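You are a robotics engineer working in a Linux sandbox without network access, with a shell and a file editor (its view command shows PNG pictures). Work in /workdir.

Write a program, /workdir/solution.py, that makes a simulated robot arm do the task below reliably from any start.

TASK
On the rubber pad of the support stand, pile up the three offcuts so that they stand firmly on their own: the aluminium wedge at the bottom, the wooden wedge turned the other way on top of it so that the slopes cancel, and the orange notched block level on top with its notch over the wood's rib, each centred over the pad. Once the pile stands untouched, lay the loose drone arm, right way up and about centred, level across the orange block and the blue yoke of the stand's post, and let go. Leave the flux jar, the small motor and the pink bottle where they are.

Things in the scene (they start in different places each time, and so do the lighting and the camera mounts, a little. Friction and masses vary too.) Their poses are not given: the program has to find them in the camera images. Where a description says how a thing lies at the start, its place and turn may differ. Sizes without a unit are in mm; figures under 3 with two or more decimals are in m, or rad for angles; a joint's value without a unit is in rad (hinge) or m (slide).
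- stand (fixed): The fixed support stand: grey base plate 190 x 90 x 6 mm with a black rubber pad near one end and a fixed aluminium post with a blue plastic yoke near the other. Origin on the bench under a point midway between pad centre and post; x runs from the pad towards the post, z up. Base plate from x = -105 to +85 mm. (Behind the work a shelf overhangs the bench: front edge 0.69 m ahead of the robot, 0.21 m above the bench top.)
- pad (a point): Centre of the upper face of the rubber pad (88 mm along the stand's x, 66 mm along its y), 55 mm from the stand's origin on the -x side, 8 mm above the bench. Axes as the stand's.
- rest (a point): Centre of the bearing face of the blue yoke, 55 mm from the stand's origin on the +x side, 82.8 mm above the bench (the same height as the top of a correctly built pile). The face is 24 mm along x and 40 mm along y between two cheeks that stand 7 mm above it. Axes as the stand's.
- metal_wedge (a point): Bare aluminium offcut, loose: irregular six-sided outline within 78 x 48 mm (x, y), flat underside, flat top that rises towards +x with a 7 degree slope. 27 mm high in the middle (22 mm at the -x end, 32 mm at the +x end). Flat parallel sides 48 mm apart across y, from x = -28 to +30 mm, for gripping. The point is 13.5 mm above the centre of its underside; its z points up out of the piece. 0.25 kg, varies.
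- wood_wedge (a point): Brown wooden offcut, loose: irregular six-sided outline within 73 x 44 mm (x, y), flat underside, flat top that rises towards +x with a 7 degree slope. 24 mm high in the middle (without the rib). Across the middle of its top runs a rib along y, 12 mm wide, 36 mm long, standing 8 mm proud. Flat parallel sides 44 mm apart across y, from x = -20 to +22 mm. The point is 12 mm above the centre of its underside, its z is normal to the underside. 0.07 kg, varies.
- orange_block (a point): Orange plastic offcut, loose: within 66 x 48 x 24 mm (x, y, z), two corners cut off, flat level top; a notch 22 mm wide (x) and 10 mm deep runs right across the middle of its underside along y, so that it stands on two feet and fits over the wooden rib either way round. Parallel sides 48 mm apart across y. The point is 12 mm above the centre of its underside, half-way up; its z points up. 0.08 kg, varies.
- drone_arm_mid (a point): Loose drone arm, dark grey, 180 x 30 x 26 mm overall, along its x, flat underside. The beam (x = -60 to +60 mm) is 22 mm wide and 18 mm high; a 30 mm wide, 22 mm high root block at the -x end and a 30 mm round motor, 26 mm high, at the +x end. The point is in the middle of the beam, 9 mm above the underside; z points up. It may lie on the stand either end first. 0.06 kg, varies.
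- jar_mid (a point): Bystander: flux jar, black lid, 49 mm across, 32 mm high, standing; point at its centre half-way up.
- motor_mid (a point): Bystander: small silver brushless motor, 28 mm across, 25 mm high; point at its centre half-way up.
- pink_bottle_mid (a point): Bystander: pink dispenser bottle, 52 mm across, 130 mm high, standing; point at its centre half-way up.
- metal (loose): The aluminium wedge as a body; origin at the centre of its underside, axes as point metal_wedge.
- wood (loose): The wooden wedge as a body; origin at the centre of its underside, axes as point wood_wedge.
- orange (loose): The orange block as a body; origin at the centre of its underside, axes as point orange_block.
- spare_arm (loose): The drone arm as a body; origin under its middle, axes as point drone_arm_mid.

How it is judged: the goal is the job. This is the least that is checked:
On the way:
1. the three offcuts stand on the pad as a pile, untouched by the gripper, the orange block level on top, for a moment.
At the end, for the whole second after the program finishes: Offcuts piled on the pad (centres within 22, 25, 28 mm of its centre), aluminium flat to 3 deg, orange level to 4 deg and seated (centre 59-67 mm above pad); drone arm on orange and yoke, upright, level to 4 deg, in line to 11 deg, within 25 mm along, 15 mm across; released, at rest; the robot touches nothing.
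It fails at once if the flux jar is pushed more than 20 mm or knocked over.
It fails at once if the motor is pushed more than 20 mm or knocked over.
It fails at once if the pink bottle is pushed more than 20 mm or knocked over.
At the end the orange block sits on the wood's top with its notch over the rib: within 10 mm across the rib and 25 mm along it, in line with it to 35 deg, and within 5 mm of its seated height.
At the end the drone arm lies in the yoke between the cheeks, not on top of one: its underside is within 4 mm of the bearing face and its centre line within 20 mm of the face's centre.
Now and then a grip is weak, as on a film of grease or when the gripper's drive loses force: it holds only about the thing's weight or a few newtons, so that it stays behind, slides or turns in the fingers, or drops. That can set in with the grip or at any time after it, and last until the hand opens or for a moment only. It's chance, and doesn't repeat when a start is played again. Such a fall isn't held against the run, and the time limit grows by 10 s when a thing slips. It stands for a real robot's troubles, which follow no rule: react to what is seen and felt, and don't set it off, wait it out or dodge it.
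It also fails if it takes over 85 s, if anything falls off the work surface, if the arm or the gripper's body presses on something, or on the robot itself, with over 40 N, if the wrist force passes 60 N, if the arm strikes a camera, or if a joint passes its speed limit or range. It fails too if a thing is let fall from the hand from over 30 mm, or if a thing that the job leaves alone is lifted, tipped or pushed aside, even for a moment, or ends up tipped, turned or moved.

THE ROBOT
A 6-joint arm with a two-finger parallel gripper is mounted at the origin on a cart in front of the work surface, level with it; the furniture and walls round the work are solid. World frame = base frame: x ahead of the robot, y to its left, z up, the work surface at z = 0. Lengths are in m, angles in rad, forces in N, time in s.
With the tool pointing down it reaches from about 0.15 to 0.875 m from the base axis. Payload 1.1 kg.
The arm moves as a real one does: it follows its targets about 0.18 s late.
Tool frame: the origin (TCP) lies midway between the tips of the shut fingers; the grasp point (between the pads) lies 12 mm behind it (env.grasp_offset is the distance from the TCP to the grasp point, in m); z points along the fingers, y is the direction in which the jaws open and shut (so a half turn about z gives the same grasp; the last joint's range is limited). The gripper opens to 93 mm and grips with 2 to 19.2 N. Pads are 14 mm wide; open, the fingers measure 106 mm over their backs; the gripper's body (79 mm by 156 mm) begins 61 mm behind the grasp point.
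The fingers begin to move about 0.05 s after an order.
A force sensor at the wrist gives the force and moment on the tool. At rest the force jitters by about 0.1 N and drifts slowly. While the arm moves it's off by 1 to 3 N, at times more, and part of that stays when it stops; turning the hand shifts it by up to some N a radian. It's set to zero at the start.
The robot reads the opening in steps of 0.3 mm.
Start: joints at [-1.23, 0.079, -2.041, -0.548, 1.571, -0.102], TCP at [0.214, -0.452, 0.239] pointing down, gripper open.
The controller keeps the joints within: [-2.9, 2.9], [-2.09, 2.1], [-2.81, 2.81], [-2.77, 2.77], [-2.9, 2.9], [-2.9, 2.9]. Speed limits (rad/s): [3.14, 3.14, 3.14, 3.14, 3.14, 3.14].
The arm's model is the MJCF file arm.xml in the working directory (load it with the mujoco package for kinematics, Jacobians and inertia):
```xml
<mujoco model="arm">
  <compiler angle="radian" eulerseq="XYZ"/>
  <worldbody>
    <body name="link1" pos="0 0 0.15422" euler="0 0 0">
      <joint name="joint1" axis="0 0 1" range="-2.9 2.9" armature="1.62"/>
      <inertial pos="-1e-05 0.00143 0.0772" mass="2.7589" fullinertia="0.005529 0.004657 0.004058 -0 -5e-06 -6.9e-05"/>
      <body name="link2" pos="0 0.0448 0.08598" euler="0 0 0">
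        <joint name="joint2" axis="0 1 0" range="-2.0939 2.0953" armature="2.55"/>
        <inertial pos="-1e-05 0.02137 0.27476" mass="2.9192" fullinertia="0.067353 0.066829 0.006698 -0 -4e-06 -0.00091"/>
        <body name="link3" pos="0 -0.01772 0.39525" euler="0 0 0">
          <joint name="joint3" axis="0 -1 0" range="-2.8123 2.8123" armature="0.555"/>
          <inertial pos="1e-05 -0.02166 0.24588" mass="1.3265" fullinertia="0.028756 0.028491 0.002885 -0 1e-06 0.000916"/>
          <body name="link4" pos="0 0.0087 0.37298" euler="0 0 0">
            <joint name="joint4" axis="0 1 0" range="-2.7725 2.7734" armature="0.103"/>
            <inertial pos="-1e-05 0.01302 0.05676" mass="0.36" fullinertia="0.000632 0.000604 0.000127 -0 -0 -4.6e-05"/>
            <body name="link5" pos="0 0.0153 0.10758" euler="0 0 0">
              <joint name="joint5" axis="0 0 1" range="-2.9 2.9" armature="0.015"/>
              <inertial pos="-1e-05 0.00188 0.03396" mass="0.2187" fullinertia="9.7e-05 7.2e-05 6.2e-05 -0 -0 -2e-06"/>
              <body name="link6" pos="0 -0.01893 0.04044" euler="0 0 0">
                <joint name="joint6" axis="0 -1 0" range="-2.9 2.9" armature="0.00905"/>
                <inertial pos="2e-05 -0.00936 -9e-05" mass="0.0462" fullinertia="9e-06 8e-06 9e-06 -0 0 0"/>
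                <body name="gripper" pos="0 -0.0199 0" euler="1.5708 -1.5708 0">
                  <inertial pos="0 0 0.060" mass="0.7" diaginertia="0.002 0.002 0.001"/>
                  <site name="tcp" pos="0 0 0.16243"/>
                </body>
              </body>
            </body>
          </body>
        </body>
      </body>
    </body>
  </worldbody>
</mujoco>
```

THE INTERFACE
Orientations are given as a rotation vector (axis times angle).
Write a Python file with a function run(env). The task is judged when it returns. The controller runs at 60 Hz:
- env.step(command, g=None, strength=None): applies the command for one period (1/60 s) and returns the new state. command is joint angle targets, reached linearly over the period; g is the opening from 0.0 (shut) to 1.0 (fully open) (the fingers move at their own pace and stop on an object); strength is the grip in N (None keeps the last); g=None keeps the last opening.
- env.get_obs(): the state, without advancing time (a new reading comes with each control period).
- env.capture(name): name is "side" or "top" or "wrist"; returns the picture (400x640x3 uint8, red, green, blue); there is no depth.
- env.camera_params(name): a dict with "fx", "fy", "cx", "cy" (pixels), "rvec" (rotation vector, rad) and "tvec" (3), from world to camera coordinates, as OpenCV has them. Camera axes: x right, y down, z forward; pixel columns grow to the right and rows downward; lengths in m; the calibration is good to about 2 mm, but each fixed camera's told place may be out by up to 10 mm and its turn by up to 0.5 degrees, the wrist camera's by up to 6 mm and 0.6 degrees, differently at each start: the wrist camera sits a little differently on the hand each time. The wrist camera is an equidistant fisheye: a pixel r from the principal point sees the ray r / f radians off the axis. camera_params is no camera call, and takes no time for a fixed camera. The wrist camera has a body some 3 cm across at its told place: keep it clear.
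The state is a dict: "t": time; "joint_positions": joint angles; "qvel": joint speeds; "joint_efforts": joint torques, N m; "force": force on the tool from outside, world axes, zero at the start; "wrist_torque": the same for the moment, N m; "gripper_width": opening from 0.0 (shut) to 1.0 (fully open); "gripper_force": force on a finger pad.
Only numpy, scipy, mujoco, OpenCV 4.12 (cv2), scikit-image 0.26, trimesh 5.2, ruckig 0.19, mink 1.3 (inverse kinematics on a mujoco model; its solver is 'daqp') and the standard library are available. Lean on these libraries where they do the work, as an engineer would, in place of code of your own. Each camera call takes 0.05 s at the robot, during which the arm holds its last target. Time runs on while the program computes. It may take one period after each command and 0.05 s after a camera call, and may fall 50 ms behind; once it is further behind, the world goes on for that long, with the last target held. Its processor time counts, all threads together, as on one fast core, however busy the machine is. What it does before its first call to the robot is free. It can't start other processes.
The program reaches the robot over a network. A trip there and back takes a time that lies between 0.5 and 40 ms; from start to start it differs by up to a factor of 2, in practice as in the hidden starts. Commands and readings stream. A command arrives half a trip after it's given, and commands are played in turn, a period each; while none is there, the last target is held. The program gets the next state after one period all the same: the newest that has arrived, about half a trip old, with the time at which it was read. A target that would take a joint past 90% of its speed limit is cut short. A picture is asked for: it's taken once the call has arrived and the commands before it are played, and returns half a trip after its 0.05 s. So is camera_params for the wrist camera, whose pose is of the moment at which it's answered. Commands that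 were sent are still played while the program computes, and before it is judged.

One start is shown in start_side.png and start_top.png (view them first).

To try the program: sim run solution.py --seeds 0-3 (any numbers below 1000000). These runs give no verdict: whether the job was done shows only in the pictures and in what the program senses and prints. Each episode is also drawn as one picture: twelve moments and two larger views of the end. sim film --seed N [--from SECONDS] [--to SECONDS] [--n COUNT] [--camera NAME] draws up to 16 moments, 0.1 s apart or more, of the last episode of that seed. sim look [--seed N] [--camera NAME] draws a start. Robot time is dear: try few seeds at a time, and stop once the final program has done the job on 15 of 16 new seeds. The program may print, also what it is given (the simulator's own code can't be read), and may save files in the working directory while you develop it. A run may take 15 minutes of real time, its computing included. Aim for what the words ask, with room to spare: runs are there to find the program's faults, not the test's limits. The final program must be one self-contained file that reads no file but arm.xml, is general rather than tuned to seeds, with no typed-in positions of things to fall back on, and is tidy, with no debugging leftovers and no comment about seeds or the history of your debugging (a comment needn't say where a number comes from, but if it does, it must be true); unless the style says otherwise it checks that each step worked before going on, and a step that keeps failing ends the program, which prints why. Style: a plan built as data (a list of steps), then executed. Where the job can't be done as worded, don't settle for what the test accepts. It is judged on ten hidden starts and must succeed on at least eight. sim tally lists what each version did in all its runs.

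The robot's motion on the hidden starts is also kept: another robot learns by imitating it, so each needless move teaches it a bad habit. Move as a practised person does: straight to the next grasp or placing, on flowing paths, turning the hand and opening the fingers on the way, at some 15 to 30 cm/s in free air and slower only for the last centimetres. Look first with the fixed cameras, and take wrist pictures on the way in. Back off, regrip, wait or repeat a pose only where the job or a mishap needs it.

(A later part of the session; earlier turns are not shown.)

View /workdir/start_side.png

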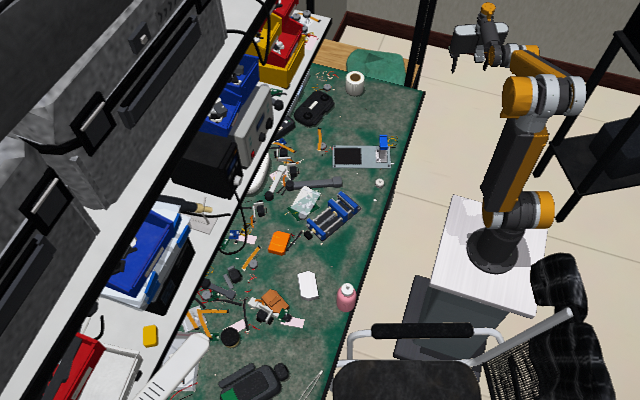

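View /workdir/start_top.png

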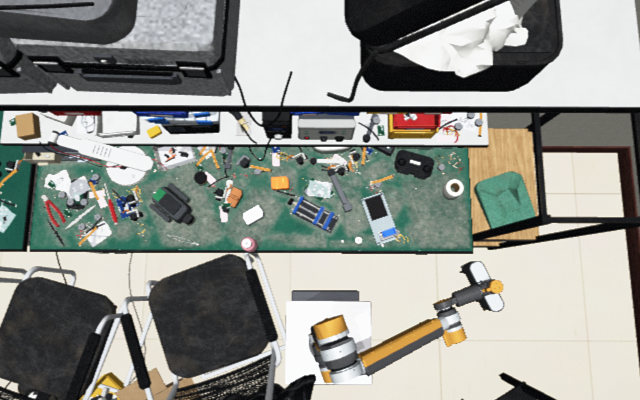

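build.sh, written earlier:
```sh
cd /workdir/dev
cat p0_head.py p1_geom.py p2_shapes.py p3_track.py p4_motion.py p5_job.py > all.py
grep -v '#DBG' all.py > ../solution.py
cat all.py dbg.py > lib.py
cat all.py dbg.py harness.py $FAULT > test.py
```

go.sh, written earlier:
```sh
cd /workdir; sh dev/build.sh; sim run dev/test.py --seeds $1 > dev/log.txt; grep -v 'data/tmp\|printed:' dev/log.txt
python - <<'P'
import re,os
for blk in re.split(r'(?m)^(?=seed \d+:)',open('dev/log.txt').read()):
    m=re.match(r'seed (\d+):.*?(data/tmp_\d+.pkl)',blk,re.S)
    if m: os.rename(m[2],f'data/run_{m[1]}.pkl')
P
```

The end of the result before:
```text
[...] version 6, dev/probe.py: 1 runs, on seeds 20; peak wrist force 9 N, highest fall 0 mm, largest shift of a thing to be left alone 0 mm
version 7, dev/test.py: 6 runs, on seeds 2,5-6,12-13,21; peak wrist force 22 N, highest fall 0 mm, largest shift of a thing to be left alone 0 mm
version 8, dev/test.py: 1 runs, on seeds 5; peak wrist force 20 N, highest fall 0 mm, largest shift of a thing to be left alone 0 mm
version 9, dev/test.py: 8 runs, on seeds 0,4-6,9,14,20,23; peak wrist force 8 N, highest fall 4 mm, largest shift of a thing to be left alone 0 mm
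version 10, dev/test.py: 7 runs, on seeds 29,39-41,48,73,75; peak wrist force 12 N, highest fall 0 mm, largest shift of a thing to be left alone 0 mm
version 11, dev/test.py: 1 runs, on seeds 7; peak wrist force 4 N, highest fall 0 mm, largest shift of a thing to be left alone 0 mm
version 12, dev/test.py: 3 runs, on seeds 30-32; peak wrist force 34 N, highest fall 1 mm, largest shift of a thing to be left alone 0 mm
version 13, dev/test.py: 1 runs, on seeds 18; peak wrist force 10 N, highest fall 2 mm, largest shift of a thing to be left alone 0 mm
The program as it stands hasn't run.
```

```bash
cd /workdir && export OMP_NUM_THREADS=1 OPENBLAS_NUM_THREADS=1 && PYTHONPATH=dev python - <<'P'
from ed import *
ed('p5_job','ramp(points[:, 2], 0.055, 0.04)','ramp(points[:, 2], 0.06, 0.045)')
ed('p5_job','until=0.0, pace=1.0, firm=False','until=0.0, firm=False')
ed('p5_job','''            self.robot.step(path.advance(pace))
            self.feel()''','''            self.robot.step(path.advance())
            self.feel()''')
ed('p5_job','''            above[0], above[2] = min(above[0], CRUISE_REACH), max(above[2], 0.11)
            self.move(from_waypoint(above), self.rise_needed(self.home))''','''            rise = self.rise_needed(self.home)
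            above[0], above[2] = min(above[0], CRUISE_REACH), max(above[2] + rise, 0.11)
            self.move(from_waypoint(above), rise)''')
s=open('dev/fc.py').read()
s=s.replace('''        job.pick(name); job.park(name)
        del sc.parking, sc.is_next''','''        try: job.pick(name); job.park(name)
        finally: del sc.parking, sc.is_next''')
open('dev/fc.py','w').write(s)
P
FAULT=fc.py sh dev/go.sh 18; cat dev/log.txt; python dev/sum.py 18
```

```bash
cd /workdir && cat dev/p1_geom.py dev/p2_shapes.py
```

```bash
cd /workdir && cat dev/p3_track.py
```

```text
seed 18: ran (50.1 s, 1.04 s of it while the program computed)
  peaks (forces smoothed over 0.04 s; joint_speed as a share of its limit): {'wrist_N': 8.09, 'joint_speed': 0.47}
    19.3 s, pick: the wood lies where the hand cannot take it.
    36.4 s, place: the grip on the orange went weak.
    Done after 48.3 s: the pile stands and the drone arm lies across it.
seed 18 drawn, picture: /workdir/pics/film_121_18.png
1 run
seed 18: ran (50.1 s, 1.04 s of it while the program computed)
  peaks (forces smoothed over 0.04 s; joint_speed as a share of its limit): {'wrist_N': 8.09, 'joint_speed': 0.47}
  printed:
    19.3 s, pick: the wood lies where the hand cannot take it.
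    36.4 s, place: the grip on the orange went weak.
    Done after 48.3 s: the pile stands and the drone arm lies across it.
    data/tmp_4378603.pkl
seed 18 drawn, picture: /workdir/pics/film_121_18.png
1 run
== seed 18 end 48.2
survey bench 0.0
pick metal 0.333 h0.135 cost 4.943 w 0.048 lean 0.0 0.70,0.81/15 0.64,0.70/24 0.63,0.73/38 |grip 47.797 19.014 |off [-0.198 -0.272 -9.246] [-0.1 0. 0. ]
place metal 5.125 h0.135 cost 4.745 0.71,0.78/62 0.65,0.74/81 0.70,0.77/81 |touch 10.025 -0.119
check metal 10.175 0.85,0.90/81 |seat [ 0.6 0.1 0. -0.1 0. ] on stand [-55.6 -0.1 8. ]
pick wood 10.25 h0.115 cost 21.231 w 0.071 lean 0.8 0.87,0.98/89 0.84,0.98/89 |grip 70.944 18.998 |off [ 2.376 0.063 -8.615] [-0. 0. -0.] h0.0 cost 12.32 |touch 17.2 6.05
take_stock wood 19.283 0.68,0.90/89 |seat [ 0.9 0. 0. -0.1 0.1] on stand [-55.9 -0. 8. ]
pick wood 19.517 h0.0 cost 33.224 w 0.071 lean 0.803 0.73,0.95/89 |grip 71.245 19.004 |off [-1.914 -2.093 -9.951] [-0.3 0. -0.3]
park wood 21.808 h0.0 cost 12.303 |touch 25.025 0.762
take_stock wood 25.175 0.61,0.70/89 |seat [ 0.8 -0. 0. -0.1 0.1] on stand [-55.8 0. 8. ]
pick wood 25.325 h0.0 cost 4.175 w 0.044 lean 0.003 |grip 43.889 18.955 |off [-0.377 -0.282 -8.241] [-0. 0. -0.]
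place wood 28.092 h0.095 cost 2.245 0.85,0.91/89 0.91,0.97/89 0.91,0.99/89 |touch 31.983 0.226
check wood 32.133 0.85,0.98/89 |seat [-0.3 -0.1 0.2 -0.2 0.1] on stand [-58.3 0.1 35.5]
pick orange 32.208 h0.095 cost 2.586 w 0.048 lean 0.002 0.92,0.99/73 |grip 47.797 19.01 |off [-0.134 0.154 -7.934] [ 0. -0. 0.]
place orange 36.15 h0.095 cost 1.283
take_stock orange 36.35
park orange 36.35 h0.0 cost 0.0 |touch 36.683 1.844
take_stock orange 36.833 0.87,0.98/73 |seat [-0.4 -0.1 -0. -0.5 0.1] on stand [-58.1 0.2 35.2]
pick orange 36.983 h0.0 cost 1.283 w 0.048 lean 0.003 |grip 47.797 19.005 |off [ 0.588 -0.479 -8.876] [ 0. 0. -0.]
place orange 37.25 h0.095 cost 1.282 0.89,0.99/73 0.91,0.99/73 0.91,0.99/73 |touch 41.45 0.734
check orange 41.6 0.90,0.99/73 |seat [ 0.4 -0. 0.2 0. 0.1] on stand [-56. 0.3 58.9]
pick drone arm 41.675 h0.095 cost 0.623 w 0.022 lean 0.0 0.82,0.93/51 0.72,0.89/65 |grip 21.644 19.008 |off [ 0.028 -0.084 -4.831] [-0. 0. 0.]
place drone arm 44.258 h0.095 cost 0.321 0.69,0.86/67 0.67,0.84/70 0.60,0.73/70 |touch 47.267 0.406
withdraw drone arm 47.417
check drone arm 48.183 0.71,0.84/70 |seat [0.5 0.2 0.3 0.1 0.2] on stand [-0.5 -0.2 83.1]
   FORCE DROPS [(36.32, 19.0, 14.2), (36.33, 14.2, 8.0)]
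```

```text
# ---------------------------------------------------------------- geometry

MM = 1e-3
X, Y, Z = np.eye(3)


def rot(rotvec):
    return cv2.Rodrigues(np.asarray(rotvec, float))[0]


def rotvec_of(R):
    return Rotation.from_matrix(R).as_rotvec()


def pose(place=(0, 0, 0), rotvec=(0, 0, 0)):
    T = np.eye(4)
    T[:3, :3], T[:3, 3] = rot(rotvec), place
    return T


def inverse(T):
    out = np.eye(4)
    out[:3, :3] = T[:3, :3].T
    out[:3, 3] = -T[:3, 3] @ T[:3, :3]
    return out


def apply(T, points):
    return points @ T[:3, :3].T + T[:3, 3]


def yaw_of(T):
    return np.arctan2(T[1, 0], T[0, 0])


def wrap(angle, period=2 * np.pi):
    return (angle + period / 2) % period - period / 2


def unit(v):
    return v / (np.linalg.norm(v, axis=-1, keepdims=True) + 1e-12)


def swing(a, b):
    """Rotation vector of the shortest turn from direction a to direction b."""
    return unit(np.cross(a, b)) * np.arccos(np.clip(a @ b, -1, 1))


def angle_between(A, B):
    return np.arccos(np.clip(((A[:3, :3] * B[:3, :3]).sum() - 1) / 2, -1, 1))


def ramp(value, zero, one):
    return np.clip((value - zero) / (one - zero), 0, 1)


def ease(s):
    return s * s * (3 - 2 * s)


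HALF_TURN = pose(rotvec=np.pi * Z)
BOTH_WAYS = (np.eye(4), HALF_TURN)


class Camera:
    """Pinhole or equidistant fisheye camera; `pose` is where it was said to be."""

    def __init__(self, params, fisheye=False):
        self.focal = np.array([params["fx"], params["fy"]])
        self.centre = np.array([params["cx"], params["cy"]])
        self.pose = inverse(pose(params["tvec"], params["rvec"]))
        self.fisheye = fisheye

    def project(self, p):
        if self.fisheye:
            r = np.hypot(p[..., 0], p[..., 1]) + 1e-12
            scale = np.arctan2(r, p[..., 2]) / r
        else:
            scale = 1 / p[..., 2]
        return p[..., :2] * scale[..., None] * self.focal + self.centre


# ------------------------------------------------------------------ shapes

class Cue(NamedTuple):
    """A mix of log R, G, B that is higher, by `step` or more, inside an outline."""
    weights: tuple
    low: float
    high: float
    step: float

    def __call__(self, log_rgb):
        value = cv2.transform(log_rgb, np.float32([self.weights]))
        return np.clip(value, self.low, self.high) / self.step


NOT_GREEN = (Cue((0.35, -1, 0.65), -0.17, 0.08, 0.06),)
BROWN = (Cue((1, 0, -1), 0.25, 1.1, 0.45),)
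ORANGE = (Cue((1, 0, -1), 0.7, 2.2, 0.55),)
BLUE = (Cue((0, -1, 1), 0.12, 0.7, 0.3),)
PINK = (Cue((1, -1, 0), 0.02, 0.5, 0.15),)
DARK = (Cue((-0.3, -0.4, -0.3), -4.9, -3.0, 0.45),)
BRIGHT = (Cue((0.3, 0.4, 0.3), 3.0, 4.9, 0.5),)
SLATE = NOT_GREEN + (Cue((0, 1, -1), -0.7, -0.15, 0.3), Cue((-0.3, -0.4, -0.3), -5.6, -4.3, 0.45))


class Prism:
    """Convex upright prism with a flat, possibly sloping top. Arguments in mm."""

    def __init__(self, outline, bottom, top, cues=(), slope=0.0, spacing=3.0):
        xy = np.array(outline, float)
        n = len(xy)
        low = np.c_[xy, np.full(n, bottom)] * MM
        high = np.c_[xy, top + slope * xy[:, 0]] * MM
        walls = unit(np.cross(np.roll(low, -1, 0) - low, Z))
        self.cues = cues
        self.corners = np.r_[low, high]
        self.normals = np.r_[walls, [-Z, unit(Z - slope * X)]]
        self.offsets = (self.corners @ self.normals.T).max(0)
        samples = []
        for i in range(n):
            j = (i + 1) % n
            for a, b, face in (low[i], low[j], n), (high[i], high[j], n + 1), (low[j], high[j], j):
                count = int(np.linalg.norm(b - a) / (spacing * MM))
                samples += [(a + (b - a) * k / count, unit(b - a), self.normals[i], self.normals[face])
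                            for k in range(1, count)]
        self.samples = np.array(samples)

    def outline(self, eye):
        """Points on the silhouette seen from `eye`, with tangents and outward directions."""
        point, tangent, left, right = self.samples.transpose(1, 0, 2)
        ray = point - eye
        keep = (ray * left).sum(1) * (ray * right).sum(1) < 0
        return point[keep], tangent[keep], (left + right)[keep]

    def covers(self, eye, points, beyond=False):
        """Which sight lines meet the prism before (or also beyond) their point."""
        rate = (points - eye) @ self.normals.T + 1e-12
        t = (self.offsets - self.normals @ eye) / rate
        enter = np.where(rate < 0, t, 0).max(1)
        leave = np.where(rate > 0, t, np.inf).min(1)
        return (enter < leave) & (beyond | (enter < 0.995))


def box(x0, x1, y0, y1):
    return [(x0, y0), (x1, y0), (x1, y1), (x0, y1)]


def disc(x, radius):
    return [(x + radius * np.cos(a), radius * np.sin(a)) for a in np.arange(12) * np.pi / 6]


WEDGE = np.radians(7)
SLOPE = np.tan(WEDGE)
METAL = [(-36.5, -24), (30, -24), (39, -7), (36, 24), (-29, 24), (-39, 6)]
WOOD = [(-34.5, -22), (21.5, -22), (36.5, -12), (33.5, 22), (-20.5, 22), (-36.5, 8)]
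BLOCK = [(-27, -24), (33, -24), (33, 14), (24, 24), (-33, 24), (-33, -18)]
PLATE, PAD, YOKE = box(-105, 85, -45, 45), box(-99, -11, -33, 33), box(43, 67, -25, 25)
SHAPES = {
    "stand": [Prism(PLATE, 0, 6, NOT_GREEN, spacing=6), Prism(PAD, 6, 8, DARK, spacing=5),
              Prism(YOKE, 75, 82.8, BLUE, spacing=4), Prism(box(43, 67, -14, 14), 6, 75),
              Prism(box(43, 67, 20, 25), 82.8, 89.8, BLUE), Prism(box(43, 67, -25, -20), 82.8, 89.8, BLUE)],
    "bottle": [Prism(disc(0, 26.4), 0, 76, PINK, spacing=4), Prism(disc(0, 18), 76, 125)],
    "metal": [Prism(METAL, 0, 27, NOT_GREEN + BRIGHT, SLOPE, 2.5)],
    "wood": [Prism(WOOD, 0, 24, BROWN, SLOPE, 2.5), Prism(box(-6, 6, -18, 18), 22, 32, BROWN, SLOPE)],
    "orange": [Prism(BLOCK, 0, 24, ORANGE, spacing=2.5)],
    "drone arm": [Prism(box(-62, 62, -11, 11), 0, 16, SLATE, spacing=4),
                  Prism(box(-89.7, -60, -14.5, 14.5), 0, 21, SLATE),
                  Prism(disc(75, 15.3), 0, 24, SLATE, spacing=2.5)],
}
CORNERS = {name: np.concatenate([part.corners for part in parts]) for name, parts in SHAPES.items()}
MIDDLES = {"metal": 0.0135 * Z, "wood": 0.012 * Z, "orange": 0.012 * Z, "drone arm": 0.009 * Z}
LOOSE = list(MIDDLES)
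# Pairs of parallel faces to grip, as (normal, distance apart): the sides, then the ends.
FACES = {
    "metal": [(Y, 0.048), (rot(0.09 * Z) @ X, 0.0765)],
    "wood": [(Y, 0.044), (rot(0.077 * Z) @ X, 0.0712)],
    "orange": [(Y, 0.048), (X, 0.066)],
    "drone arm": [(Y, 0.022)],
}
PAD_CENTRE = np.array([-0.055, 0, 0.008])
REST_HEIGHT = 0.0828
BOTTLE_RADIUS, BOTTLE_HEIGHT = 0.026, 0.130
SHELF_FRONT, SHELF_HEIGHT = 0.69, 0.21
# The soldering iron's lead is part of the furniture: a stiff loop hanging in front of the shelf.
LEAD = np.array([(690, 212, 265), (680, 222, 205), (673, 232, 160), (668, 245, 115), (674, 264, 78),
                 (696, 288, 70), (730, 298, 100), (728, 272, 158), (700, 270, 210)]) * MM
LEAD = np.concatenate([np.linspace(a, b, 4, False) for a, b in zip(LEAD, LEAD[1:])])
FULL_OPENING = 0.093

# The open fingers as the wrist camera sees them, drawn in the tool's (y, z) at x = 7 mm.
FINGER = [(39.3, -41), (54.6, -41), (52.5, -1.6), (50, -1.6), (45.8, -5), (39.7, -24)]
FINGER_PLANE = pose(rotvec=unit(X + Y + Z) * 2 * np.pi / 3)
OPEN_FINGERS = [Prism([(side * y, z) for y, z in FINGER[::side]], 6.99, 7, DARK, spacing=1.2) for side in (1, -1)]
# What the hand hides from the wrist camera, in the tool frame.
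JAW = Prism(box(-9, 9, -6, 6), -75, 2)
JAW_SLIDE = Prism(box(-15, 15, -25, 25), -75, -57)
PALM = Prism(box(-50, 19, -80, 80), -90, -76)


# ----------------------------------------------------------- fixed cameras

def colour_classes(rgb):
    """How much each pixel of a bench map looks like each material, from 0 to 1."""
    r, g, b = cv2.split(rgb.astype(np.float32) + 10)
    red, blue, light = np.log(r / g), np.log(b / g), np.log(r + g + b)
    neutral = ramp(red + np.clip(blue, 0, 0.02), -0.065, -0.03) * ramp(red, 0.07, 0.03) * ramp(blue, -0.06, -0.03)
    pale_green = cv2.erode(ramp(red + np.clip(blue, 0, 0.02), -0.045, -0.075) * (g > 170), np.ones((2, 2), np.uint8))
    on_bench = np.maximum.accumulate(maximum_filter1d(red < -0.25, 31, axis=1))
    # The mat fills most of the map, so its median takes out the lighting.
    for channel, of_mat in (red, -0.13), (blue, -0.10), (light, 0):
        channel += of_mat - np.median(channel[15:-20])
    return {
        "mat": (0.35 * red + 0.65 * blue < -0.045) * (red < 0.08) * (light < 0.4) * on_bench,
        "orange": ramp(r - b, 120, 200) * ramp(red, 0.0, 0.1),
        "wood": ramp(red, 0.15, 0.3) * ramp(blue, -0.15, -0.35),
        "white": ramp(light, 0.2, 0.45) * (neutral - 2 * pale_green) * on_bench,
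        "slate": (ramp(red, -0.14, -0.08) * ramp(blue, -0.03, 0.015) * ramp(blue, 0.2, 0.12)
                  * ramp(light, -0.6, -0.3) * ramp(light, 0.38, 0.22)),
        "plate": ramp(blue, -0.07, -0.02) * ramp(red, -0.2, -0.12) * ramp(light, -0.1, 0.15),
        "black": ramp(light, -0.3, -0.55) * ramp(red, -0.2, -0.1),
        "blue": ramp(blue, 0.25, 0.5),
        "pink": ramp(red, 0.12, 0.28) * ramp(blue, -0.08, 0.02),
    }


CELL = 0.004
BENCH = np.stack(np.meshgrid(np.arange(0.29, 0.75, CELL), np.arange(-0.52, 0.60, CELL), 0, indexing="ij"), -1)[:, :, 0]
WORK_AREA = (BENCH[..., 0] < SHELF_FRONT - 0.01) & (BENCH[..., 1] < 0.53)


def spectrum(image):
    padded = np.zeros((144, 320), np.float32)
    padded[:image.shape[0], :image.shape[1]] = image
    return rfft2(padded)


def stamps(outline, yaws, rim):
    """Spectra of an outline's matched filters: the mean inside less `rim` times the mean around."""
    half = 28
    middle = np.zeros((2 * half + 1,) * 2, np.uint8)
    middle[half, half] = 1
    out = []
    for yaw in yaws:
        corners = np.array(outline) * MM / CELL @ rot(yaw * Z)[:2, :2].T + half
        fine = np.zeros(np.array(middle.shape) * 5, np.uint8)
        cv2.fillConvexPoly(fine, np.int32(np.round(corners[:, ::-1] * 5 + 2)), 1)
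        inside = cv2.resize(np.float32(fine), middle.shape, interpolation=cv2.INTER_AREA)
        around = cv2.dilate(inside, cv2.getStructuringElement(cv2.MORPH_ELLIPSE, (7, 7))) - inside
        out.append(spectrum(inside / inside.sum() - rim * around / around.sum()).conj() * spectrum(middle))
    return np.array(out)


class Overview:
    """Both fixed pictures, laid flat on the bench and registered to each other."""
    YAWS = np.radians(np.arange(0, 360, 5))
    HALF = YAWS[:36]
    # What each thing looks like from above: patches of (colour, height, filters).
    LOOKS = {
        "stand": [("black", 0.016, stamps(PAD, YAWS, 1)), ("blue", 0.085, stamps(YOKE, YAWS, 0.5)),
                  ("plate", 0.016, stamps(box(-8, 40, -43, 43), YAWS, 0))],
        "bottle": [("pink", 0.035, stamps(disc(0, 30), [0], 0))],
        "orange": [("orange", 0.016, stamps(BLOCK, HALF, 0.6))],
        "wood": [("wood", 0.016, stamps(WOOD, HALF, 0.6))],
        "metal": [("white", 0.016, stamps(METAL, HALF, 0.4))],
        "drone arm": [("slate", 0.016, stamps(box(-90, 62, -12, 12), YAWS, 0.8)),
                      ("black", 0.016, 0.15 * stamps(disc(75, 14), YAWS, 0.8))],
    }

    def __init__(self, env):
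        self.shots = shots = [(env.capture(name), Camera(env.camera_params(name))) for name in ("top", "side")]
        half = self.disagreement(shots) / 2
        self.maps = {z: [colour_classes(self.flatten(shot, z * Z + side * half)) for shot, side in zip(shots, (-1, 1))]
                     for z in (0.016, 0.035, 0.085)}
        self.free = np.ones(BENCH.shape[:2], np.float32)

    @staticmethod
    def flatten(shot, shift):
        image, camera = shot
        pixels = camera.project(apply(inverse(camera.pose), BENCH + shift))
        return cv2.remap(image, np.float32(pixels), None, cv2.INTER_LINEAR)

    def disagreement(self, shots):
        """Shift of the mat's pattern from the first map to the second, for each place along the bench."""
        logs = [np.log(self.flatten(shot, 0) + np.float32(10)) for shot in shots]
        first, second = (np.clip(log[..., 0] - log[..., 1], -0.5, -0.08) for log in logs)
        reach, shifts = 11, []
        for a, b in zip(np.array_split(first[:-8], 2, 1), np.array_split(second[:-8], 2, 1)):
            fit = cv2.matchTemplate(b, a[reach:-reach, reach:-reach], cv2.TM_CCOEFF_NORMED)
            shifts.append(np.r_[np.array(np.unravel_index(fit.argmax(), fit.shape)) - reach, 0] * CELL)
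        return shifts[0] + np.outer(np.linspace(-0.5, 1.5, BENCH.shape[1]), shifts[1] - shifts[0])

    def rule_out(self, place, radius=0.042):
        self.free[np.linalg.norm((BENCH - place)[..., :2], axis=2) < radius] = 0

    def find(self, name):
        """The likeliest pose of a thing; its place is then ruled out for the others."""
        product = sum(spectrum(self.free * np.mean([view[colour] for view in self.maps[z]], 0)) * filters
                      for colour, z, filters in self.LOOKS[name])
        scores = irfft2(product)[:, :BENCH.shape[0], :BENCH.shape[1]] * WORK_AREA
        k, i, j = np.unravel_index(scores.argmax(), scores.shape)
        self.score, self.scores = scores[k, i, j], scores  #DBG
        if scores[k, i, j] < 0.2:
            raise Mishap(f"the fixed cameras do not show the {name}")
        self.rule_out(BENCH[i, j])
        return pose(BENCH[i, j], self.YAWS[k] * Z)

    def room(self, loose):
        """Map of the distance to the nearest clutter, leaving out the `loose` things (name: pose)."""
        clutter = np.uint8(~self.maps[0.016][0]["mat"])
        for name, T in loose.items():
            outline = cv2.convexHull(np.int32(np.round((apply(T, CORNERS[name]) - BENCH[0, 0])[:, 1::-1] / CELL)))
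            cv2.fillConvexPoly(clutter, outline, 0)
            cv2.polylines(clutter, [outline], True, 0, 3)
        clutter = cv2.morphologyEx(clutter, cv2.MORPH_OPEN, np.ones((3, 3), np.uint8))
        return cv2.distanceTransform(1 - clutter, cv2.DIST_L2, 5) * CELL
```

```text

# ------------------------------------------------------------ wrist camera

class View:
    """A wrist picture with the hand's pose, twist and opening at that moment."""

    def __init__(self, image, hand, twist, opening):
        self.rgb = cv2.GaussianBlur(np.float32(image), (5, 5), 0.8)
        self.log = cv2.log(self.rgb + 10)
        self.hand, self.twist, self.opening = hand, twist, opening


class Fit(NamedTuple):
    start: np.ndarray  # the pose it began from
    step: np.ndarray  # correction to the camera (11 numbers) and to that pose (6)
    cov: np.ndarray
    hits: float  # outline points that lie on an edge
    near: float  # outline points that lie close to one
    count: int  # outline points in view

    @property
    def quality(self):
        return self.hits / max(self.count, 30)

    @property
    def support(self):
        return self.near / max(self.count, 30)

    @property
    def pose(self):
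        return self.start @ pose(self.step[11:14], self.step[14:])


def spread(mm, degrees):
    """Covariance of a pose, from standard deviations along and about its own axes."""
    return np.diag(np.r_[np.ones(3) * mm * MM, np.radians(np.ones(3) * degrees)] ** 2)


def in_axes_of(T, cov):
    """A covariance given in the parent's axes, as seen from the pose T."""
    R = np.kron(np.eye(2), T[:3, :3])
    return R.T @ cov @ R


# How far a pose may be off: in the world's axes, and in the tool's for a held thing.
STILL = spread(0, 0)
NUDGED = spread((1.2, 1.2, 0.1), (0.05, 0.05, 1.2))
SEATED = spread((1.2, 1.2, 0.5), (0.3, 0.3, 1.2))
ROUGH = spread((10, 10, 0.3), (0.15, 0.15, 8))
TUMBLED = spread(6, 6)
GRIPPED = spread((1.2, 0.4, 0.5), (0.2, 0.4, 0.6))
SLIPPED = spread((6, 0.5, 6), (0.5, 8, 0.5))


class Tracker:
    """Kalman filter over the things' poses and the wrist camera.

    The camera's part of the state is its mount (6), focal length, centre (2), its
    delay, and the further delay of the newest picture.
    """

    def __init__(self, camera, mount):
        self.camera, self.mount, self.delays = camera, mount, np.zeros(2)
        self.slots = {name: np.arange(6) + 11 + 6 * k for k, name in enumerate([*SHAPES, "fingers"])}
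        self.cov = block_diag(spread(3.5, 0.35), np.diag([0.006, 1, 1, 0.008, 0.005]) ** 2, np.eye(6 * len(self.slots)))
        self.poses = {}  # in the world; the held thing's in the tool frame
        self.held = None
        self.quality = dict.fromkeys(SHAPES, 0.0)  # of the last accepted fit
        self.sureness = dict.fromkeys(SHAPES, 0.0)  # evidence that it is not turned end for end

    def reset(self, slot, cov):
        self.cov[slot], self.cov[:, slot] = 0, 0
        self.cov[np.ix_(slot, slot)] = cov

    def new_picture(self):
        self.delays = self.delays * (1, 0)
        self.reset([10], 0.005 ** 2)
        self.cov[:6, :6] += spread(0.04, 0.01)

    def put(self, name, T, cov):
        self.poses[name] = T
        self.reset(self.slots[name], in_axes_of(T, cov))

    def guess(self, name, T):
        self.put(name, T, ROUGH)
        self.quality[name] = self.sureness[name] = 0.0

    def rides(self, name):
        return name in (self.held, "fingers")

    def to_camera(self, view, name):
        if self.rides(name):
            return inverse(self.mount)
        return inverse(view.hand @ pose(*view.twist * self.delays.sum()) @ self.mount)

    def outline(self, view, name, T, occlusion=True):
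        """The visible silhouette of a thing posed at T: its points, image normals and part numbers."""
        parts = SHAPES.get(name, OPEN_FINGERS)
        seen = self.to_camera(view, name) @ T
        eye = inverse(seen)[:3, 3]
        pieces = []
        for k, part in enumerate(parts):
            if part.cues:
                point, tangent, outward = part.outline(eye)
                keep = np.ones(len(point), bool)
                for other in parts:
                    if other is not part:
                        keep &= ~other.covers(eye, point, beyond=other.cues == part.cues or name == "bottle")
                pieces.append((point[keep], tangent[keep], outward[keep], np.full(keep.sum(), k)))
        point, tangent, outward, part = map(np.concatenate, zip(*pieces))
        pixel, along, out = self.camera.project(apply(seen, point + 1e-4 * np.array([0 * point, tangent, outward])))
        normal = unit(along - pixel)[:, ::-1] * (1, -1)
        normal *= np.sign(((out - pixel) * normal).sum(1))[:, None]
        keep = ((pixel > 6) & (pixel < np.array(view.rgb.shape[1::-1]) - 6)).all(1)
        if name != "fingers":
            tool = inverse(self.mount)
            screens = [(PALM, tool)] + [(prism, tool @ pose(side * (view.opening / 2 + out) * Y))
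                                        for prism, out in ((JAW, 0.005), (JAW_SLIDE, 0.024)) for side in (1, -1)]
            for other in SHAPES if occlusion else ():
                if other != name and other in self.poses:
                    frame = self.to_camera(view, other) @ self.poses[other]
                    if unit(frame[:3, 3]) @ unit(seen[:3, 3]) > 0.75:
                        screens += [(prism, frame) for prism in SHAPES[other]]
            for prism, frame in screens:
                into = inverse(frame)
                keep &= ~prism.covers(into[:3, 3], apply(into @ seen, point))
        return point[keep], normal[keep], part[keep]

    def search(self, view, name, starts, reach, axes=(X, Y), pitch=0.003):
        """Slide each start pose over a grid, yielding the best (score, pose) for each."""
        parts = SHAPES[name]
        cues = {part.cues[0] for part in parts if part.cues}
        images = {cue: cue(view.log) for cue in cues}
        ticks = np.arange(-round(reach / pitch), round(reach / pitch) + 1) * pitch
        grid = np.float32(np.stack(np.meshgrid(ticks, ticks), -1).reshape(-1, 2))
        to_camera = self.to_camera(view, name)
        for T in starts:
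            point, normal, part = (a[::2] for a in self.outline(view, name, T, occlusion=False))
            pixel, *moved = self.camera.project(apply(to_camera, apply(T, point) + MM * np.array([0 * X, *axes])[:, None]))
            slide = np.float32((np.stack(moved, 1) - pixel[:, None]) / MM)
            at = np.float32(pixel[:, None]) + grid @ slide
            off = np.float32(3 * normal[:, None])
            score = np.zeros(len(grid))
            for k in np.unique(part):
                mine = part == k
                inner, outer = (cv2.remap(images[parts[k].cues[0]], at[mine] + side * off[mine], None, cv2.INTER_NEAREST,
                                          borderMode=cv2.BORDER_REPLICATE) for side in (-1, 1))
                score += np.clip(inner - outer, -0.5, 1).sum(0)
            yield score.max() / max(len(point), 25), pose(grid[score.argmax()] @ np.array(axes)) @ T

    @staticmethod
    def edges(view, parts, part, pixel, normal, reach):
        """Distance along each normal to the nearest edge of the right kind; NaN where there is none."""
        offsets = np.arange(-reach - 3, reach + 4)
        line = np.float32(pixel[:, None] + offsets[:, None] * normal[:, None])
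        rgb = cv2.remap(view.rgb, line, None, cv2.INTER_LINEAR, borderMode=cv2.BORDER_REPLICATE)
        log = np.log(rgb + 10)
        right_kind = np.zeros((len(pixel), 2 * reach + 1))
        for k in np.unique(part):
            mine = part == k
            for cue in parts[k].cues:
                c = cue(log[mine])
                right_kind[mine] = np.maximum(right_kind[mine], (c[:, :-6] + c[:, 1:-5] - c[:, 5:-1] - c[:, 6:]) / 2)
        change = rgb[:, 3:-1] - rgb[:, 1:-3]
        strength = np.linalg.norm(change - 0.75 * change.mean(2, keepdims=True), axis=2)
        a, b, c = strength[:, :-2], strength[:, 1:-1], strength[:, 2:]
        peak = (b > a) & (b >= c) & (right_kind > 0.5)
        place = offsets[3:-3] + np.where(peak, 0.5 * (a - c) / np.minimum(a - 2 * b + c, -1e-6), 0)
        merit = peak * np.minimum(right_kind, 1) * b / (b + 3) * np.exp(-0.5 * (place / reach) ** 2)
        best = np.arange(len(pixel)), merit.argmax(1)
        return np.where(merit[best] > 0.1, place[best], np.nan)

    def fit(self, view, name, T, slack, reaches=(6, 3, 2)):
        """Iterated Kalman update from pose T, its uncertainty widened by `slack`. Nothing is stored."""
        parts = SHAPES.get(name, OPEN_FINGERS)
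        rounding = 0.0 if name == "fingers" else 0.4
        index = np.r_[:11, self.slots[name]]
        # Three more unknowns, for this fit only, allow for error in the hand's place.
        prior = block_diag(self.cov[np.ix_(index, index)], np.eye(3) * (0.3 * MM) ** 2)
        prior[11:17, 11:17] += in_axes_of(T, slack)
        information = stiffness = np.linalg.inv(prior)
        moves_camera = np.zeros((6, 20))
        moves_camera[:, :6] = np.eye(6)
        if not self.rides(name):
            turn, (velocity, spin) = self.mount[:3, :3], view.twist
            moves_camera[:, 9:11] = np.r_[(velocity + np.cross(spin, self.mount[:3, 3])) @ turn, spin @ turn][:, None]
            moves_camera[:3, 17:] = np.eye(3)
        step = np.zeros(20)
        for reach in reaches:
            moved, shake = T @ pose(step[11:14], step[14:17]), moves_camera @ step
            if reach > 2:
                point, normal, part = self.outline(view, name, moved)
                if len(point) < 20:
                    return Fit(T, step[:17], prior[:17, :17], 0.0, 0.0, len(point))
            seen = inverse(pose(shake[:3], shake[3:])) @ self.to_camera(view, name) @ moved
            p = apply(seen, point)
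            pixel, *nudged = self.camera.project(p + 1e-5 * np.array([0 * X, X, Y, Z])[:, None])
            pull = ((np.array(nudged) - pixel) * normal).sum(2).T / 1e-5
            radial = pixel - self.camera.centre
            miss = rounding + self.edges(view, parts, part, pixel + radial * step[6] + step[7:9], normal, reach)
            own = pull @ seen[:3, :3]
            J = -np.c_[pull, np.cross(p, pull)] @ moves_camera
            J[:, 6], J[:, 7:9], J[:, 11:14], J[:, 14:17] = (radial * normal).sum(1), normal, own, np.cross(point, own)
            J, miss = J[np.isfinite(miss)], miss[np.isfinite(miss)]
            wanted = miss + J @ step
            for scale in reach / 2, reach / 3, reach / 3:
                weighted = J.T / (1 + (miss / scale) ** 2) ** 1.5
                stiffness = information + weighted @ J
                step = np.linalg.solve(stiffness, weighted @ wanted)
                miss = wanted - J @ step
        hits, near = (np.exp(-0.5 * (miss / pixels) ** 2).sum() for pixels in (1, 3))
        return Fit(T, step[:17], np.linalg.inv(stiffness)[:17, :17], hits, near, len(point))

    def accept(self, name, fit):
        self.quality[name] = fit.quality
        if name != "fingers" and (fit.quality < 0.7 or name in ("bottle", "drone arm")):
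            # Only clear views of sharp-edged things may change the calibration.
            self.poses[name] = fit.pose
            self.reset(self.slots[name], fit.cov[11:, 11:])
            return
        index = np.r_[:11, self.slots[name]]
        gain = np.linalg.solve(self.cov[np.ix_(index, index)], self.cov[index]).T
        self.cov += gain @ (fit.cov - self.cov[np.ix_(index, index)]) @ gain.T
        self.cov = (self.cov + self.cov.T) / 2
        step = gain @ fit.step
        self.poses[name] = fit.start
        self.mount = self.mount @ pose(step[:3], step[3:6])
        self.camera.focal = self.camera.focal * (1 + step[6])
        self.camera.centre = self.camera.centre + step[7:9]
        self.delays = self.delays + step[9:11]
        for other, T in self.poses.items():
            self.poses[other] = T @ pose(*step[self.slots[other]].reshape(2, 3))

    def calibrate(self, view):
        """Pin the mount down on the fully open fingers."""
        self.put("fingers", FINGER_PLANE, spread(0.4, 0.1))
        fit = self.fit(view, "fingers", FINGER_PLANE, STILL, (16, 10, 6, 3, 2))
        debug(self, view, "fingers", fit, 0)  #DBG
        if fit.quality > 0.5:
            self.accept("fingers", fit)

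    def either_way(self, view, name, T, slack):
        """The fit at T or turned end for end, whichever the evidence so far favours, and that evidence."""
        evidence = self.sureness[name]
        if name in LOOSE and evidence < 70:
            play = slack + (GRIPPED if name == self.held else NUDGED)
            same, turned = (self.fit(view, name, start, play) for start in (T, T @ HALF_TURN))
            evidence += (same.hits - turned.hits) * ramp(max(same.quality, turned.quality), 0.3, 0.8)
            if evidence < 0:
                return turned, -evidence
        return self.fit(view, name, T, slack), evidence

    def in_view(self, view, name):
        distance = np.linalg.norm((self.to_camera(view, name) @ self.poses[name])[:3, 3])
        near = distance < (0.65 if name == "stand" else 0.4)
        return near and len(self.outline(view, name, self.poses[name])[0]) > (60 if name in LOOSE and not self.quality[name] else 35)

    def update(self, view, name, in_passing=False):
        """Refine a resting thing's pose. A generator, so that the work can be spread over several periods.

        A thing that is only seen `in_passing` must match clearly; otherwise it may be half hidden.
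        """
        if name == self.held or not self.in_view(view, name):
            return
        fit = None
        if self.quality[name]:
            fit, sureness = self.either_way(view, name, self.poses[name], STILL if name == "stand" else NUDGED / 6)
        if fit is None or max(fit.quality, self.quality[name]) < 0.6:
            turns = [0] if name == "bottle" else np.linspace(-1, 1, 11) * (0.18 if name in ("stand", "drone arm") else 0.55)
            found = []
            for result in self.search(view, name, [self.poses[name] @ pose(rotvec=a * self.poses[name][2, :3]) for a in turns], 0.027):
                found.append(result)
                if len(found) % 5 == 1:
                    yield
            fresh = self.either_way(view, name, best_of(found)[0], ROUGH)
            if fit is None or fresh[0].quality > fit.quality + 0.05:
                fit, sureness = fresh
        debug(self, view, name, fit, sureness)  #DBG
        quality, hits = (0.55, 45 if name == "drone arm" else 22) if in_passing else (0.25 if name in ("wood", "orange") else 0.33, 20)
        if fit.quality > quality and fit.hits > hits:
            self.accept(name, fit)
            self.sureness[name] = sureness
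        yield

    def settle_fit(self, view, name, T, slack):
        """A fit that may have far to go."""
        return self.fit(view, name, self.fit(view, name, T, slack, (12, 8, 5)).pose, slack)

    def confirm(self, view, name, doubt=False):
        """Whether a held or placed thing is seen at or near its expected pose; if it has shifted, follow it."""
        T, held = self.poses[name], name == self.held
        fit, sureness = self.either_way(view, name, T, STILL)
        if doubt or fit.support < 0.75:
            starts = [T]
            if held and fit.quality < 0.45:
                swung = [pose(-0.01 * Z, a * Y) @ pose(0.01 * Z) @ T for a in np.linspace(-0.7, 0.7, 11)]
                starts += best_of(self.search(view, name, swung, 0.018, (X, Z)), 2)
            moved = max((self.settle_fit(view, name, start, SLIPPED if held else TUMBLED) for start in starts),
                        key=lambda f: f.quality)
            better = moved.quality > fit.quality + 0.08 if doubt else moved.support > fit.support + 0.22
            if better and moved.quality > 0.5:
                note("  SHIFTED", name, fit.quality, moved.quality)  #DBG
                fit, sureness = moved, self.sureness[name]
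        debug(self, view, name, fit, sureness)  #DBG
        if fit.quality > 0.25:
            self.accept(name, fit)
            self.sureness[name] = sureness
        return fit.quality > 0.25

    def relocate(self, view, name, likely, hastily=False):
        """Find a thing that has fallen, near the first of some `likely` poses, on whichever face it lies.

        Done `hastily`, it tries only upright poses and takes only a clear match.
        """
        self.guess(name, likely[0])
        yaws = np.arange(0, np.pi, 0.07 if name == "drone arm" else 0.175)
        tiles = [pose(likely[0][:3, 3] * (1, 1, 0) + (dx, dy, 0), yaw * Z)
                 for dx in (-0.06, 0, 0.06) for dy in (-0.06, 0, 0.06) for yaw in yaws]
        flat = best_of(self.search(view, name, tiles, 0.032, pitch=0.004), 8)
        # Flat and upright on the bench is by far the commonest, so such fits get a head start.
        fits = [(self.settle_fit(view, name, T @ way, ROUGH), 0.12) for T in flat[:3] for way in BOTH_WAYS]
        fits += [(self.settle_fit(view, name, T @ way, slack), bonus) for T in likely for way in BOTH_WAYS
                 for slack, bonus in ((ROUGH, 0.12), (TUMBLED, 0.02))]
        if not hastily and max(fit.quality for fit, _ in fits) < 0.8:
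            eye = (view.hand @ self.mount)[:3, 3]
            middles = [apply(T, MIDDLES[name]) for T in flat]
            middles = [middles[0]] + [m for m in middles if np.linalg.norm(m - middles[0]) > 0.03][:1]
            for face in (0 * X, np.pi * X, np.pi / 2 * X, -np.pi / 2 * X, np.pi / 2 * Y, -np.pi / 2 * Y):
                for floor in 0, 0.025, 0.05:
                    starts = []
                    for yaw in np.r_[yaws, yaws + np.pi]:
                        T = resting(name, rot(yaw * Z) @ rot(face), (0, 0), floor)
                        height = apply(T, MIDDLES[name])[2]
                        starts += [pose((m + (eye - m) * (height - m[2]) / (eye - m)[2]) * (1, 1, 0)) @ T for m in middles]
                    for T in best_of(self.search(view, name, starts, 0.02, pitch=0.004), 3):
                        fits.append((self.settle_fit(view, name, T, 4 * TUMBLED), 0.0 if face.any() else 0.03))
                        if not floor:
                            fits.append((self.settle_fit(view, name, T, ROUGH), 0.07))
        fits = [(fit, bonus) for fit, bonus in fits if apply(fit.pose, CORNERS[name])[:, 2].min() > -0.006]
        fit = max(fits, key=lambda f: f[0].hits / max(f[0].count, 60) + f[1])[0]
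        debug(self, view, name, fit, 0)  #DBG
        note("  RELOCATED", fit.quality, fit.pose[:3, 3], fit.pose[:3, 2])  #DBG
        if fit.quality > (0.75 if hastily else 0.38) and fit.hits > (45 if hastily else 25):
            self.accept(name, fit)
        return self.quality[name] > 0


def facing(shot, name, T, zoom=3, half=32):
    """Evidence from a fixed picture that a wedge points the way T does rather than the opposite way."""
    image, camera = shot[0], copy(shot[1])
    middle = np.round(camera.project(apply(inverse(camera.pose), T[:3, 3])))
    patch = cv2.getRectSubPix(image, (2 * half + 1,) * 2, tuple(middle))
    camera.focal, camera.centre = camera.focal * zoom, (camera.centre - middle + half + 0.5) * zoom - 0.5
    view = View(cv2.resize(patch, None, fx=zoom, fy=zoom, interpolation=cv2.INTER_CUBIC), camera.pose, np.zeros((2, 3)), 1.0)
    tracker = Tracker(camera, np.eye(4))
    tracker.cov *= 1e-4
    tracker.guess(name, T)
    same, turned = (tracker.settle_fit(view, name, best_of(tracker.search(view, name, [T @ way], 0.027))[0], ROUGH)
                    for way in BOTH_WAYS)
    return same.hits - turned.hits


def best_of(scored, count=1):
    return [item for _, item in sorted(scored, key=lambda pair: -pair[0])[:count]]


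def resting(name, R, middle, floor=0.0):
    """The pose with rotation R whose middle is over a place and whose lowest corner is at height `floor`."""
    T = np.eye(4)
    T[:3, :3] = R
    T[:3, 3] = *(middle[:2] - (R @ MIDDLES[name])[:2]), floor - (CORNERS[name] @ R[2]).min()
    return T
```

```bash
cd /workdir && sh dev/build.sh; awk 'length>120{print FILENAME":"FNR": "$0}' dev/p[0-5]_*.py | grep -v '#DBG'; grep -n 'note(\|debug(\|seed' solution.py; python -m pyflakes solution.py 2>&1 | head; python - <<'P'
import re,ast,collections
s=open('solution.py').read();c=collections.Counter(re.findall(r'\w+',s))
names=set()
for n in ast.walk(ast.parse(s)):
    if isinstance(n,(ast.FunctionDef,ast.ClassDef)):names.add(n.name)
    if isinstance(n,ast.Name) and isinstance(n.ctx,ast.Store):names.add(n.id)
    if isinstance(n,ast.Attribute) and isinstance(n.ctx,ast.Store):names.add(n.attr)
    if isinstance(n,ast.alias):names.add(n.asname or n.name)
print([n for n in names if c[n]<2])
P
```

```text
dev/p3_track.py:139:             pixel, *moved = self.camera.project(apply(to_camera, apply(T, point) + MM * np.array([0 * X, *axes])[:, None]))
dev/p3_track.py:146:                 inner, outer = (cv2.remap(images[parts[k].cues[0]], at[mine] + side * off[mine], None, cv2.INTER_NEAREST,
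dev/p3_track.py:256:         return near and len(self.outline(view, name, self.poses[name])[0]) > (60 if name in LOOSE and not self.quality[name] else 35)
dev/p3_track.py:269:             turns = [0] if name == "bottle" else np.linspace(-1, 1, 11) * (0.18 if name in ("stand", "drone arm") else 0.55)
dev/p3_track.py:271:             for result in self.search(view, name, [self.poses[name] @ pose(rotvec=a * self.poses[name][2, :3]) for a in turns], 0.027):
dev/p3_track.py:279:         quality, hits = (0.55, 45 if name == "drone arm" else 22) if in_passing else (0.25 if name in ("wood", "orange") else 0.33, 20)
dev/p3_track.py:334:                         starts += [pose((m + (eye - m) * (height - m[2]) / (eye - m)[2]) * (1, 1, 0)) @ T for m in middles]
dev/p3_track.py:354:     view = View(cv2.resize(patch, None, fx=zoom, fy=zoom, interpolation=cv2.INTER_CUBIC), camera.pose, np.zeros((2, 3)), 1.0)
dev/p4_motion.py:161:                                 bezier(24, b_in, b_in + handle, (b_up + 3 * b_top) / 4, b_up), bezier(16, b_up, b), [b]])
dev/p5_job.py:42:         rows = [(*self.poses["bottle"][:2, 3], BOTTLE_RADIUS + (0 if self.tracker.quality["bottle"] else 0.008), BOTTLE_HEIGHT)]
dev/p5_job.py:60:         return [self.poses["stand"] @ pose(PAD_CENTRE if name == "metal" else REST_HEIGHT * Z) @ way for way in BOTH_WAYS]
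dev/p5_job.py:94:         return [resting(name, rot(yaw * Z) @ rot(levelling * swing(up, Z)) @ T[:3, :3], spot) for up in ups for yaw in yaws]
dev/p5_job.py:109:                     options += [Option(cost + 4 * abs(tilt) + 12 * tilt ** 2, frame @ pose(rotvec=tilt * Y) @ pose(self.grasp_offset * Z), width)
dev/p5_job.py:117:         lowest = min(apply(T, HAND)[:, 2].min() - 0.02, forearm_points(places, R)[..., 2].min() - FOREARM_RADIUS - 0.065)
dev/p5_job.py:136:         angles = np.array([[wrist_angle(T) for T in (hand, self.poses["wood"] @ way @ DOWN, metal @ HALF_TURN @ way @ DOWN)]
dev/p5_job.py:143:         onward = [self.release(name, hand, inverse(self.poses[name] @ way) @ hand, seats).cost for way in BOTH_WAYS[:2 if doubt else 1]]
dev/p5_job.py:187:         self.backlog = (None for name in SHAPES if name not in names for _ in tracker.update(view, name, in_passing=True))
dev/p5_job.py:248:             return cheapest([o._replace(cost=o.cost + abs(wrist_angle(o.hand) - wrist_angle(start))) for o in scene.grasps(name)],
dev/p5_job.py:260:         path = Path(robot.target, grasp.hand, rise, drop, finger_points(max(jaws, robot.jaws)), scene.posts(name), 0.035)
dev/p5_job.py:321:             robot.step(pose(-0.006 * PERIOD * Z) @ robot.target if path.done else path.advance(0.7 if self.weakened else 1))
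dev/p5_job.py:452:         self.robot.hold_until(lambda: abs(self.robot.state["qvel"]).max() < 0.03 and self.robot.opening > self.width + 0.01, 0.8)
dev/p5_job.py:464:         in_the_way = [each for each in LOOSE[len(scene.placed) + 1:] if np.linalg.norm(self.poses[each][:2, 3] - pad[:2]) < 0.06]
['__call__', 'run']
```

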